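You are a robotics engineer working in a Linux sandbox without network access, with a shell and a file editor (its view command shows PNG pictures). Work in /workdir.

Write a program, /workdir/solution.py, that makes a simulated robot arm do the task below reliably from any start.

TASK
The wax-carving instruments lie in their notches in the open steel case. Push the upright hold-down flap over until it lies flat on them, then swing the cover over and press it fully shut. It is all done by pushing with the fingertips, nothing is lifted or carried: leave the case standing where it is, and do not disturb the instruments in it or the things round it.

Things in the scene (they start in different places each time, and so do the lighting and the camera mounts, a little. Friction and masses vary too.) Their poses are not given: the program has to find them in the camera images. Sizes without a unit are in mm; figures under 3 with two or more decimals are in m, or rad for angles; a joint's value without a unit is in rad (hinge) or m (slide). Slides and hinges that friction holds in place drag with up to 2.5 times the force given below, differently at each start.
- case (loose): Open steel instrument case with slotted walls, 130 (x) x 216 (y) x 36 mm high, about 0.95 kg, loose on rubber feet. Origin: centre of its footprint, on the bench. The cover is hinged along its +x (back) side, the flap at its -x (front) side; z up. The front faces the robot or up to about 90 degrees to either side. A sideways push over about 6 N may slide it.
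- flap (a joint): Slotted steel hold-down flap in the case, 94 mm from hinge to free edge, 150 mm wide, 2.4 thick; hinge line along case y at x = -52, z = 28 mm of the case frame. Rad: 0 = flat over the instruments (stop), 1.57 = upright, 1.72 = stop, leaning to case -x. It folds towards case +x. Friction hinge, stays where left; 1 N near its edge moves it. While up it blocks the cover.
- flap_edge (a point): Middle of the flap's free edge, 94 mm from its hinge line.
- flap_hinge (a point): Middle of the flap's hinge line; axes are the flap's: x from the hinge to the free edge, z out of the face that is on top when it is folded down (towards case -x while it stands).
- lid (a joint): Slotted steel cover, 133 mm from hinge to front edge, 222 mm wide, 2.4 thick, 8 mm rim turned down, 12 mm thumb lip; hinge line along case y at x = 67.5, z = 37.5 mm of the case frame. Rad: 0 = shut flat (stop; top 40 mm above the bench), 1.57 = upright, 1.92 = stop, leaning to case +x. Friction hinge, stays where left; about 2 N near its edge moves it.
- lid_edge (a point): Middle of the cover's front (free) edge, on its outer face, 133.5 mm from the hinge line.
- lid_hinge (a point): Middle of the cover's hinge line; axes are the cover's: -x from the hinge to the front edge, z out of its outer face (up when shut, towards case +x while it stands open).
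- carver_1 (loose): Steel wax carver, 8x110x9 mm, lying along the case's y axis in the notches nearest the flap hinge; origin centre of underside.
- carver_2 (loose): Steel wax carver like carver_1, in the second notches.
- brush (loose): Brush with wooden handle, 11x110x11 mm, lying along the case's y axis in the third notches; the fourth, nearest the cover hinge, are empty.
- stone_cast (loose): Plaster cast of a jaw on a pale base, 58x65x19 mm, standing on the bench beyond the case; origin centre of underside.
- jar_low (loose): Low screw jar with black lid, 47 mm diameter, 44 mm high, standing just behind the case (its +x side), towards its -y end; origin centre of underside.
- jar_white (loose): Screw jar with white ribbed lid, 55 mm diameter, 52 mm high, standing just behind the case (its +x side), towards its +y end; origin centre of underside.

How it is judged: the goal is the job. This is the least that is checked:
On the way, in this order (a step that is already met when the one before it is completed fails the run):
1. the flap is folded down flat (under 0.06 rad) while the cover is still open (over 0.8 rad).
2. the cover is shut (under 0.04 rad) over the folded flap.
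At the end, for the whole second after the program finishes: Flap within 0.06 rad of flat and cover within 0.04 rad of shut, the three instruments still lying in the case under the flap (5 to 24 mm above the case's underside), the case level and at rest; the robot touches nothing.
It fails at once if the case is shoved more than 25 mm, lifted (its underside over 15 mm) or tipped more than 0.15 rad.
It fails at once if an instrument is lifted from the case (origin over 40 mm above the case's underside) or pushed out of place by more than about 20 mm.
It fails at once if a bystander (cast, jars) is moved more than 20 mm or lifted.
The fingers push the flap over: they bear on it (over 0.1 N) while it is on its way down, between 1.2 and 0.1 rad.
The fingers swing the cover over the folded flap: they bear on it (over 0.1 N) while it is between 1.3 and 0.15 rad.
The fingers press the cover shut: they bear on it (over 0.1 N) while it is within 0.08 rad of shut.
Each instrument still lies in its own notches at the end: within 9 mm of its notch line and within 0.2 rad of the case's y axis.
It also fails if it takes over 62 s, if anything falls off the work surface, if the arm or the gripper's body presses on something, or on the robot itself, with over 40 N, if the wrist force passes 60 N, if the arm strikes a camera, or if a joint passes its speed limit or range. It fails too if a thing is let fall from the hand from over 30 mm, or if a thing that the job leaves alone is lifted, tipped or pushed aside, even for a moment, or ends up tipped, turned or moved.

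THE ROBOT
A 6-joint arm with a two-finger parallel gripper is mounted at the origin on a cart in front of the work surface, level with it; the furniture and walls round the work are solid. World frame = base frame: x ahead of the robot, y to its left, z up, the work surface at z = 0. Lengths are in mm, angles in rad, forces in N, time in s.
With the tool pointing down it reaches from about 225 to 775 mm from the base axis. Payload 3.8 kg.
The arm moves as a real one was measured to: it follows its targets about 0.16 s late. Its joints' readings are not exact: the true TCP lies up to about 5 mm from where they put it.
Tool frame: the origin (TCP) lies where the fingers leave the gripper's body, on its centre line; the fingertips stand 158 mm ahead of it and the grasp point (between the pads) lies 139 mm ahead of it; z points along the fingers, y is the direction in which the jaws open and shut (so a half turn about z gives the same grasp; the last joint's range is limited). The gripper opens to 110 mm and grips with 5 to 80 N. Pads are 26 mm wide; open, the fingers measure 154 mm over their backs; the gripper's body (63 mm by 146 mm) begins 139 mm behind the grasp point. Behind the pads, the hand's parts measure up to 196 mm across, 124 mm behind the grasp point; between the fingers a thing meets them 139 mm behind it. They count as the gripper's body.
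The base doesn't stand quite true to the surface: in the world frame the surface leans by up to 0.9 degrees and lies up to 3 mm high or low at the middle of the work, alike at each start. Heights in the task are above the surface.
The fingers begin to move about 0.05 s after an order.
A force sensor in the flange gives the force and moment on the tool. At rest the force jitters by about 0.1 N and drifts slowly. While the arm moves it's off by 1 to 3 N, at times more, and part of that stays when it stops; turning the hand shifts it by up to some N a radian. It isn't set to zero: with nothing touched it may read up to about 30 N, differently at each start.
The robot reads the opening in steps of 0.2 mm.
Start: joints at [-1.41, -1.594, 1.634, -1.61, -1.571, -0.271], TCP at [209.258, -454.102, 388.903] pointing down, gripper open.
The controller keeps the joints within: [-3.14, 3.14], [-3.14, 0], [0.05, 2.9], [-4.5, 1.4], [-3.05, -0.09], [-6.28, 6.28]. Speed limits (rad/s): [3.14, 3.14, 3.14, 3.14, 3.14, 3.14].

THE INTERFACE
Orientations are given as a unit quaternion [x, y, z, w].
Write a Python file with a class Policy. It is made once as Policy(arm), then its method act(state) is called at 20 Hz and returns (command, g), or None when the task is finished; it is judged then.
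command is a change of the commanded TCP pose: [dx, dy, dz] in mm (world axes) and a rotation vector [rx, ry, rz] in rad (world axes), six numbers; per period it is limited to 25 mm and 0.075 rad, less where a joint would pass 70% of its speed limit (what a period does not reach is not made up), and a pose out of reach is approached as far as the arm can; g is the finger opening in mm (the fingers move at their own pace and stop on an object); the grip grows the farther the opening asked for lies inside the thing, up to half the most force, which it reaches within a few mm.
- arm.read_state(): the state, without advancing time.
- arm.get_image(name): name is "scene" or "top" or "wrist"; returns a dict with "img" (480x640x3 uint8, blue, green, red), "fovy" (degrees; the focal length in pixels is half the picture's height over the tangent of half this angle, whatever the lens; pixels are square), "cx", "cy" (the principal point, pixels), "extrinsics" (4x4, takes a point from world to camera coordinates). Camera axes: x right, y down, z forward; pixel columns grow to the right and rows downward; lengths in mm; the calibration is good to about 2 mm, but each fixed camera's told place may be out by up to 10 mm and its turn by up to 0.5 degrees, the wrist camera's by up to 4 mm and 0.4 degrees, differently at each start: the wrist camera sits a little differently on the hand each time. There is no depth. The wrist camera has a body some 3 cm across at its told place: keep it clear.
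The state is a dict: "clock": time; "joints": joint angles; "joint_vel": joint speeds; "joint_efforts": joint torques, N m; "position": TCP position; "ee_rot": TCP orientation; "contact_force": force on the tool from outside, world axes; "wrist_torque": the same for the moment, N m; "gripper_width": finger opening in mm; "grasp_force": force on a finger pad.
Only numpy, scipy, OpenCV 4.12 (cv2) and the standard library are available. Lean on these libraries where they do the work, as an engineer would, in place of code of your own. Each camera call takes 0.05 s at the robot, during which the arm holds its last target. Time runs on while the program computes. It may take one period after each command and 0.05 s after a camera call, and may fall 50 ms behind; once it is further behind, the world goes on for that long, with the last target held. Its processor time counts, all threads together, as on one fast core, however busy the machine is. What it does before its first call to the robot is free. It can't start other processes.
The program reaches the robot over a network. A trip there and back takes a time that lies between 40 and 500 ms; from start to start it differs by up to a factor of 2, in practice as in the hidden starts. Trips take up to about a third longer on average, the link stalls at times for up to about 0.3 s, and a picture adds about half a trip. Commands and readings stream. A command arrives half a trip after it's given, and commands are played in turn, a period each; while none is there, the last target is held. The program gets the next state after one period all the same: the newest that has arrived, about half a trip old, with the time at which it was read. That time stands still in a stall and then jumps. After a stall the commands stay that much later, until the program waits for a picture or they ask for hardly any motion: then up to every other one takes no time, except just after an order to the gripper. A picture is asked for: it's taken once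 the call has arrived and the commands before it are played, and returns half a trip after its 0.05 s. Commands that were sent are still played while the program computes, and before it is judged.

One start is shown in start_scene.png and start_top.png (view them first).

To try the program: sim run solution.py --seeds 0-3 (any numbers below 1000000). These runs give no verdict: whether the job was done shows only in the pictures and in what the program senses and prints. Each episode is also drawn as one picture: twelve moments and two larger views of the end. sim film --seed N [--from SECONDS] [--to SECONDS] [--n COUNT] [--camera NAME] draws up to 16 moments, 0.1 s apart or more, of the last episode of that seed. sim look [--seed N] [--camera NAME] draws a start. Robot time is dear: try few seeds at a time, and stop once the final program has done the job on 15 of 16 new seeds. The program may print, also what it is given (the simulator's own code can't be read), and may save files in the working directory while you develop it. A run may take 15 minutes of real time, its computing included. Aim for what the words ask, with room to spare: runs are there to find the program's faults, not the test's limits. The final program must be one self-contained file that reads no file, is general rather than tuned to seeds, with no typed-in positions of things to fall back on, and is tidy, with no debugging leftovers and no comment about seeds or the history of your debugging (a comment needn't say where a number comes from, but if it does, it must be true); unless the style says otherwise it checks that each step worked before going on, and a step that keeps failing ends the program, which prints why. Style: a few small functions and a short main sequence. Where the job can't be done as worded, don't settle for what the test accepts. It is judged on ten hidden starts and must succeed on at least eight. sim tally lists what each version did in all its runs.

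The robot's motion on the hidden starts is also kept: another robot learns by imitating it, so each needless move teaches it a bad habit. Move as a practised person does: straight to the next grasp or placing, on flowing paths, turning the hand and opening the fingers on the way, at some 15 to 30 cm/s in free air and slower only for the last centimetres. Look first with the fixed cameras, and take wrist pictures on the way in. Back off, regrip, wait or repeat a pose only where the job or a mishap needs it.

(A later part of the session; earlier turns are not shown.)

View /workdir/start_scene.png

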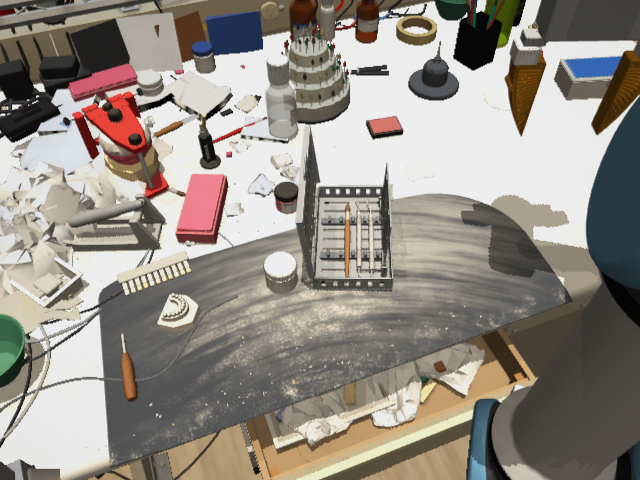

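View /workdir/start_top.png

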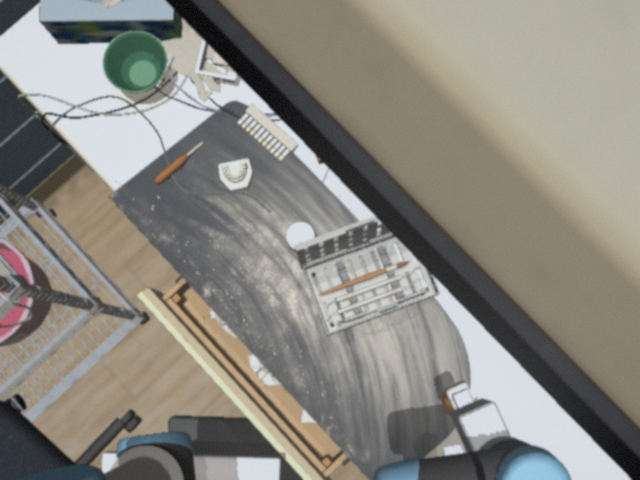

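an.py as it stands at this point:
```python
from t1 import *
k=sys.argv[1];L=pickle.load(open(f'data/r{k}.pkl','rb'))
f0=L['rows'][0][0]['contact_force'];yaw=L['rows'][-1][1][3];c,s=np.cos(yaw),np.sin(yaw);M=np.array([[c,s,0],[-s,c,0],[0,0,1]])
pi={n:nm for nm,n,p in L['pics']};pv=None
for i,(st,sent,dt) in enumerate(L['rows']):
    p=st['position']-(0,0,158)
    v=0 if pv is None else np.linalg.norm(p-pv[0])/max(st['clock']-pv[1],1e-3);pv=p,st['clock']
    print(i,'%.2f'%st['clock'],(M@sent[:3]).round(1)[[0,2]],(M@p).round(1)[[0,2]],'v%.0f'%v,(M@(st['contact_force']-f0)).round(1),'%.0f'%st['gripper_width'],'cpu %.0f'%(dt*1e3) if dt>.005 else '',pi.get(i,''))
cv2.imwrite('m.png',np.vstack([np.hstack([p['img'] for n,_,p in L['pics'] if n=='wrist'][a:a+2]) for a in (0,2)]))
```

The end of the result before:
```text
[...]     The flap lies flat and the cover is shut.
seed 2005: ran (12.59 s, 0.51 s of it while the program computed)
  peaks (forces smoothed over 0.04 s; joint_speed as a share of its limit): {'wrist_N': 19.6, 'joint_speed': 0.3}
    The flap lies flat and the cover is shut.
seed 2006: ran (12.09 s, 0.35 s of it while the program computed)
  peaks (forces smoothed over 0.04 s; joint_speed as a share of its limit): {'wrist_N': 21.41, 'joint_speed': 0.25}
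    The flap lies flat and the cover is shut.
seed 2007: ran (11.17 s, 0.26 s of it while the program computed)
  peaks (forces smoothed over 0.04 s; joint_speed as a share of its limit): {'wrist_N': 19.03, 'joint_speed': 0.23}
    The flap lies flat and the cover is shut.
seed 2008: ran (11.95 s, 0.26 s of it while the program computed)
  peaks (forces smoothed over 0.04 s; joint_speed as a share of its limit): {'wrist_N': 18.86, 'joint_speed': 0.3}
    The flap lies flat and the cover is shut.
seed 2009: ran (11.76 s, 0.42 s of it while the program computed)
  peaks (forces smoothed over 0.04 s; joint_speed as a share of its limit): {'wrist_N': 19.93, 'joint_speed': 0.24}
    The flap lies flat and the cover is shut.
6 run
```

```bash
cd /workdir; sim run solution.py --seeds 2010-2015 | grep -v -e printed -e drawn; python3 -c "
import cv2,glob,numpy as np
o=[];p=[]
for s in range(2000,2016):
    im=cv2.imread(glob.glob(f'pics/film_*_{s}.png')[0]);w=im[675:1035,90:550].copy();cv2.putText(w,str(s),(5,25),0,.8,(0,0,255),2);o.append(w)
    a=im[40:180,90:240];b=im[490:630,990:1140];p.append(cv2.resize(cv2.addWeighted(a,.5,b,.5,0),None,fx=3,fy=3,interpolation=cv2.INTER_CUBIC))
for n,l in (('m',o),('m0',p)): cv2.imwrite(n+'.png',np.vstack([np.hstack(l[r*4:r*4+4]) for r in range(4)]))"; sim tally
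```

View /workdir/m.png

View /workdir/m0.png

```text
seed 2010: ran (12.05 s, 0.43 s of it while the program computed)
  peaks (forces smoothed over 0.04 s; joint_speed as a share of its limit): {'wrist_N': 21.36, 'joint_speed': 0.21}
    The flap lies flat and the cover is shut.
seed 2011: ran (12.26 s, 0.38 s of it while the program computed)
  peaks (forces smoothed over 0.04 s; joint_speed as a share of its limit): {'wrist_N': 20.19, 'joint_speed': 0.23}
    The flap lies flat and the cover is shut.
seed 2012: ran (11.9 s, 0.38 s of it while the program computed)
  peaks (forces smoothed over 0.04 s; joint_speed as a share of its limit): {'wrist_N': 20.27, 'joint_speed': 0.24}
    The flap lies flat and the cover is shut.
seed 2013: ran (12.84 s, 0.24 s of it while the program computed)
  peaks (forces smoothed over 0.04 s; joint_speed as a share of its limit): {'wrist_N': 22.56, 'joint_speed': 0.33}
    The flap lies flat and the cover is shut.
seed 2014: ran (11.64 s, 0.17 s of it while the program computed)
  peaks (forces smoothed over 0.04 s; joint_speed as a share of its limit): {'wrist_N': 19.61, 'joint_speed': 0.26}
    The flap lies flat and the cover is shut.
seed 2015: ran (12.51 s, 0.45 s of it while the program computed)
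  peaks (forces smoothed over 0.04 s; joint_speed as a share of its limit): {'wrist_N': 17.72, 'joint_speed': 0.34}
    The flap lies flat and the cover is shut.
6 run
version 1, grab.py: 12 runs, on seeds 0-11; peak wrist force 0 N, highest fall 0 mm, largest shift of a thing to be left alone 0 mm
version 2, try.py: 1 runs, on seeds 5; peak wrist force 36 N, highest fall 0 mm, largest shift of a thing to be left alone 0 mm
version 3, try.py: 2 runs, on seeds 2,10; peak wrist force 19 N, highest fall 0 mm, largest shift of a thing to be left alone 2 mm
version 4, try.py: 4 runs, on seeds 103,112,117,135; peak wrist force 20 N, highest fall 0 mm, largest shift of a thing to be left alone 2 mm
version 5, tryf.py: 1 runs, on seeds 135; peak wrist force 17 N, highest fall 0 mm, largest shift of a thing to be left alone 0 mm
version 6, solution.py as it stands: 16 runs, on seeds 2000-2015; peak wrist force 24 N, highest fall 0 mm, largest shift of a thing to be left alone 4 mm
```

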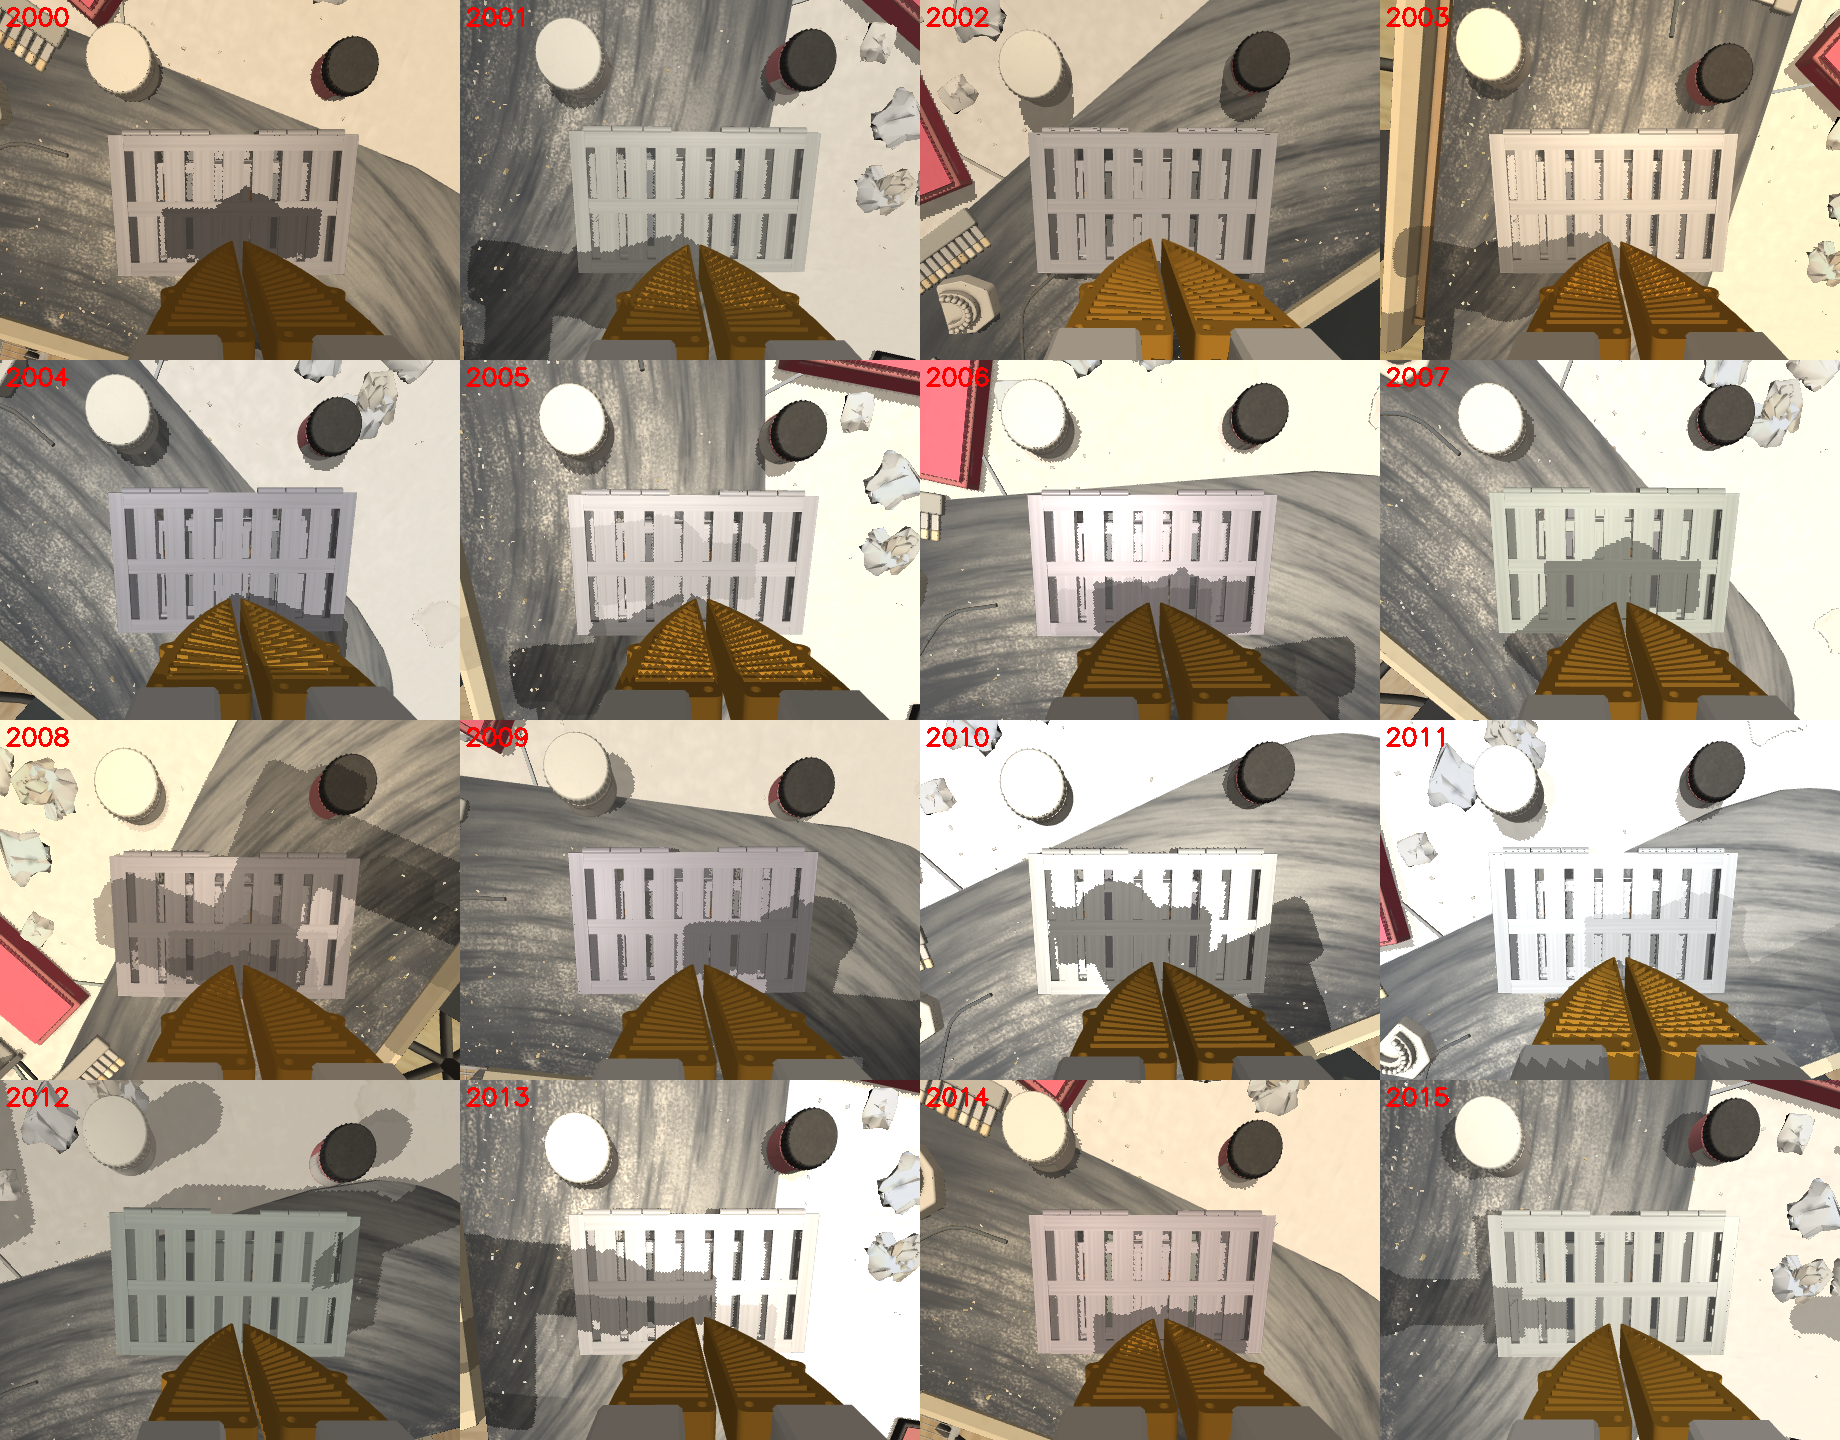

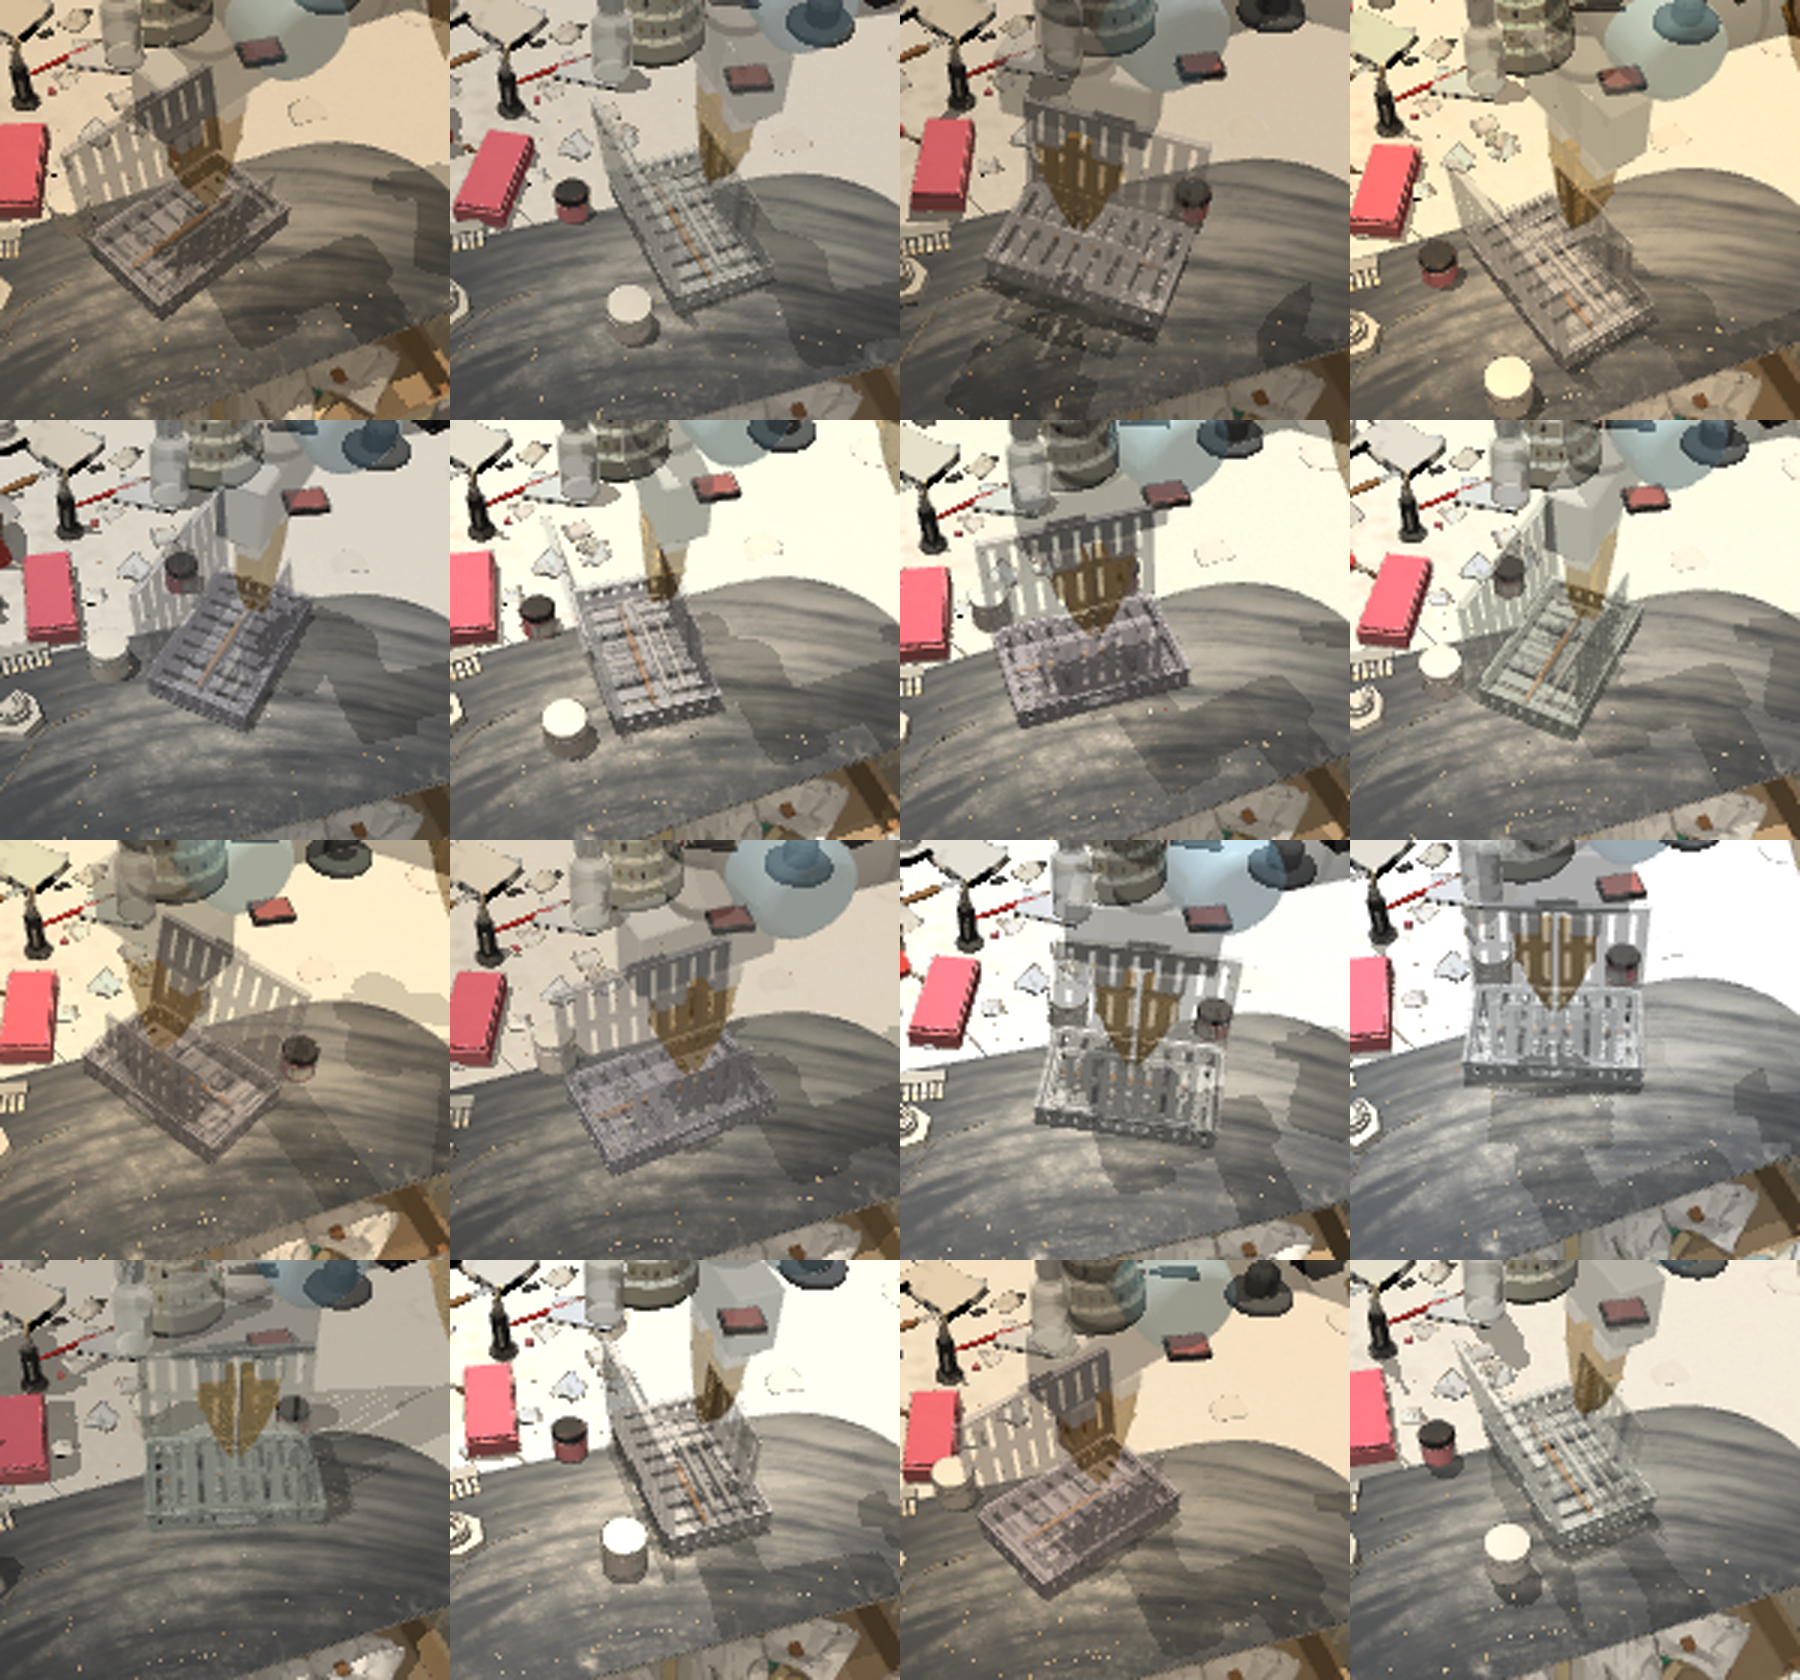

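```bash
cd /workdir; sim film --seed 2000 --from 0 --to 11 --n 2 --camera scene; sim film --seed 2000 --from 0 --to 11 --n 4 --camera scene;sim film --seed 2000 --from 6 --to 7 --n 1 --camera scene; python3 -c "
import cv2,glob
for f in glob.glob('pics/part*'): print(f,cv2.imread(f).shape)"; python3 an.py 5 | sed -n '118,150p';python3 an.py 3 | sed -n '108,135p'
```

```text
picture: /workdir/pics/part_1_2000.png
picture: /workdir/pics/part_2_2000.png
picture: /workdir/pics/part_3_2000.png
pics/part_2_2000.png (900, 1200, 3)
pics/part_3_2000.png (450, 1200, 3)
pics/part_0_2000.png (900, 1200, 3)
pics/part_1_2000.png (450, 1200, 3)
117 6.92 [209.1 193.7] [133.1 186.8] v217 [-0.4  0.4  1.9] 8  
118 6.97 [214.1 188.5] [142.7 191.8] v217 [-0.7  0.6  1. ] 8  
119 7.03 [216.7 181.7] [153.5 195. ] v224 [-0.6  1.2  1.7] 8  
120 7.08 [216.7 173.1] [167.  197.1] v234 [0.8 2.2 0.8] 8  
121 7.14 [216.7 164.5] [180.5 197.6] v232 [0.7 2.3 0.8] 8  
122 7.18 [215.4 157.6] [189.4 197. ] v214 [ 1.1  0.5 -0.3] 8  
123 7.23 [212.8 152.5] [198.6 194.9] v188 [ 0.6 -0.2  1.3] 8  
124 7.29 [208.9 149. ] [206.6 190.5] v158 [2.  1.1 1.8] 8  
125 7.34 [203.8 147.3] [211.1 185. ] v142 [1.2 0.4 2.6] 8  
126 7.39 [197.3 147.3] [213.7 178.2] v146 [1.  0.7 1.5] 8  
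127 7.43 [190.9 147.3] [214.8 172.2] v146 [0.9 0.6 0.3] 8  
128 7.48 [184.4 147.2] [214.7 165.2] v140 [2.  1.8 0.1] 8  
129 7.53 [178.  146.8] [213.4 159.2] v123 [ 1.5  1.3 -1.2] 8  
130 7.58 [171.6 146.1] [210.8 154.5] v108 [ 1.6  0.9 -1.6] 8  
131 7.63 [165.3 145.1] [207.  151.3] v100 [ 1.5  0.8 -1. ] 8  
132 7.67 [159.  143.7] [203.  149.7] v101 [7.1 0.9 2.4] 8  
133 7.73 [152.8 142. ] [196.8 148.7] v109 [6.2 0.6 2.9] 8  
134 7.79 [146.7 140.1] [189.8 148. ] v120 [4.5 0.1 2.1] 8  
135 7.84 [140.7 137.8] [183.6 147.5] v125 [4.6 0.2 2.8] 8  
136 7.89 [134.8 135.3] [177.3 146.8] v127 [5.5 0.2 1.8] 8  
137 7.92 [129.  132.4] [174.2 146.4] v127 [5.7 0.5 2.9] 8  
138 7.98 [123.4 129.2] [165.8 145. ] v127 [4.6 0.2 2.9] 8  
139 8.04 [118.  125.7] [158.5 143.4] v128 [3.9 0.6 2. ] 8  
140 8.09 [112.8 121.9] [152.3 141.7] v128 [5.2 1.  2.2] 8  
141 8.13 [107.8 117.9] [147.2 140. ] v129 [5.  0.4 3.3] 8  
142 8.18 [103.1 113.5] [141.2 137.8] v128 [3.9 0.3 3.7] 8  
143 8.22 [ 98.7 108.9] [136.3 135.7] v128 [3.2 0.7 3.3] 8  
144 8.28 [ 94.5 104. ] [130.5 132.8] v128 [3.9 0.1 4. ] 8  
145 8.33 [90.6 98.9] [124.  129.2] v128 [3.7 1.5 3.9] 8  
146 8.39 [87.  93.6] [117.8 125.1] v128 [2.6 0.6 3.9] 8  
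147 8.44 [83.7 88. ] [112.6 121.2] v128 [3.9 0.9 5.3] 8  
148 8.49 [80.8 82.3] [107.7 117.1] v128 [3.  0.9 3.8] 8  
149 8.53 [78.3 76.4] [103.8 113.5] v129 [3.  0.6 5.2] 8  
107 6.78 [660.5 143.6] [693.1 150.2] v109 [ 1.2  1.5 -1.2] 8  
108 6.83 [654.  143.4] [689.  147.1] v103 [ 0.6  0.6 -0.7] 8  
109 6.88 [647.5 142.9] [683.9 145.4] v107 [0.1 1.1 0.3] 8  
110 6.93 [641.1 142.2] [678.2 144.6] v114 [5.  1.1 2.8] 8  
111 6.98 [634.8 141.1] [672.3 144.3] v119 [3.3 0.4 1.7] 8  
112 7.03 [628.5 139.5] [667.1 144.3] v123 [3.1 1.3 1.7] 8  
113 7.08 [622.2 137.7] [659.7 144. ] v127 [2.  1.9 1.9] 8  
114 7.12 [616.1 135.6] [654.4 143.7] v128 [2.5 1.5 2.4] 8  
115 7.18 [610.1 133.2] [646.9 143. ] v129 [2.4 2.  1.8] 8  
116 7.23 [604.2 130.5] [640.6 142.1] v128 [3.4 2.  1.7] 8  
117 7.28 [598.5 127.5] [635.3 141.1] v128 [2.3 1.6 1.9] 8  
118 7.33 [592.9 124.1] [629.  139.6] v129 [3.5 1.7 2.7] 8  
119 7.38 [587.6 120.4] [622.8 137.8] v129 [2.7 2.2 2.6] 8  
120 7.43 [582.5 116.5] [615.7 135.4] v129 [2.7 1.3 3.5] 8  
121 7.47 [577.6 112.2] [610.7 133.3] v129 [2.  0.5 3.6] 8  
122 7.53 [573.  107.6] [603.9 130.1] v129 [1.8 0.7 2.9] 8  
123 7.58 [568.7 102.8] [599.2 127.6] v129 [2.2 0.2 2.2] 8  
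124 7.62 [564.7  97.7] [593.6 124.2] v129 [1.7 1.8 2.5] 8  
125 7.68 [561.   92.4] [587.5 119.9] v129 [0.9 2.4 2.3] 8  
126 7.73 [557.6  86.9] [582.4 115.9] v129 [0.2 2.4 3.7] 8  
127 7.78 [554.6  81.2] [577.6 111.5] v129 [0.4 2.5 3.6] 8  
128 7.83 [551.9  75.3] [573.8 107.7] v129 [-0.2  2.2  3.5] 8  
129 7.88 [549.7  69.2] [568.8 102.1] v129 [0.4 0.7 3.8] 8  
130 7.93 [547.8  63. ] [564.9  96.9] v129 [-0.   1.9  1.9] 8  
131 7.98 [546.3  56.7] [561.3  91.6] v129 [1.  1.  3.6] 8  
132 8.03 [545.1  50.4] [558.5  87. ] v129 [0.5 1.3 2.9] 8  
133 8.08 [544.4  45.2] [555.1  80.6] v124 [-1.1  1.   3. ] 8  
134 8.13 [544.   41.1] [552.6  75. ] v123 [-1.1  1.3  2.9] 8  
Traceback (most recent call last):
  File "/workdir/an.py", line 9, in <module>
    cv2.imwrite('m.png',np.vstack([np.hstack([p['img'] for n,_,p in L['pics'] if n=='wrist'][a:a+2]) for a in (0,2)]))
                        ~~~~~~~~~^^^^^^^^^^^^^^^^^^^^^^^^^^^^^^^^^^^^^^^^^^^^^^^^^^^^^^^^^^^^^^^^^^^^^^^^^^^^^^^^^^^^
ValueError: all the input array dimensions except for the concatenation axis must match exactly, but along dimension 1, the array at index 0 has size 1280 and the array at index 1 has size 640
Traceback (most recent call last):
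  File "/workdir/an.py", line 9, in <module>
    cv2.imwrite('m.png',np.vstack([np.hstack([p['img'] for n,_,p in L['pics'] if n=='wrist'][a:a+2]) for a in (0,2)]))
                        ~~~~~~~~~^^^^^^^^^^^^^^^^^^^^^^^^^^^^^^^^^^^^^^^^^^^^^^^^^^^^^^^^^^^^^^^^^^^^^^^^^^^^^^^^^^^^
ValueError: all the input array dimensions except for the concatenation axis must match exactly, but along dimension 1, the array at index 0 has size 1280 and the array at index 1 has size 640
```

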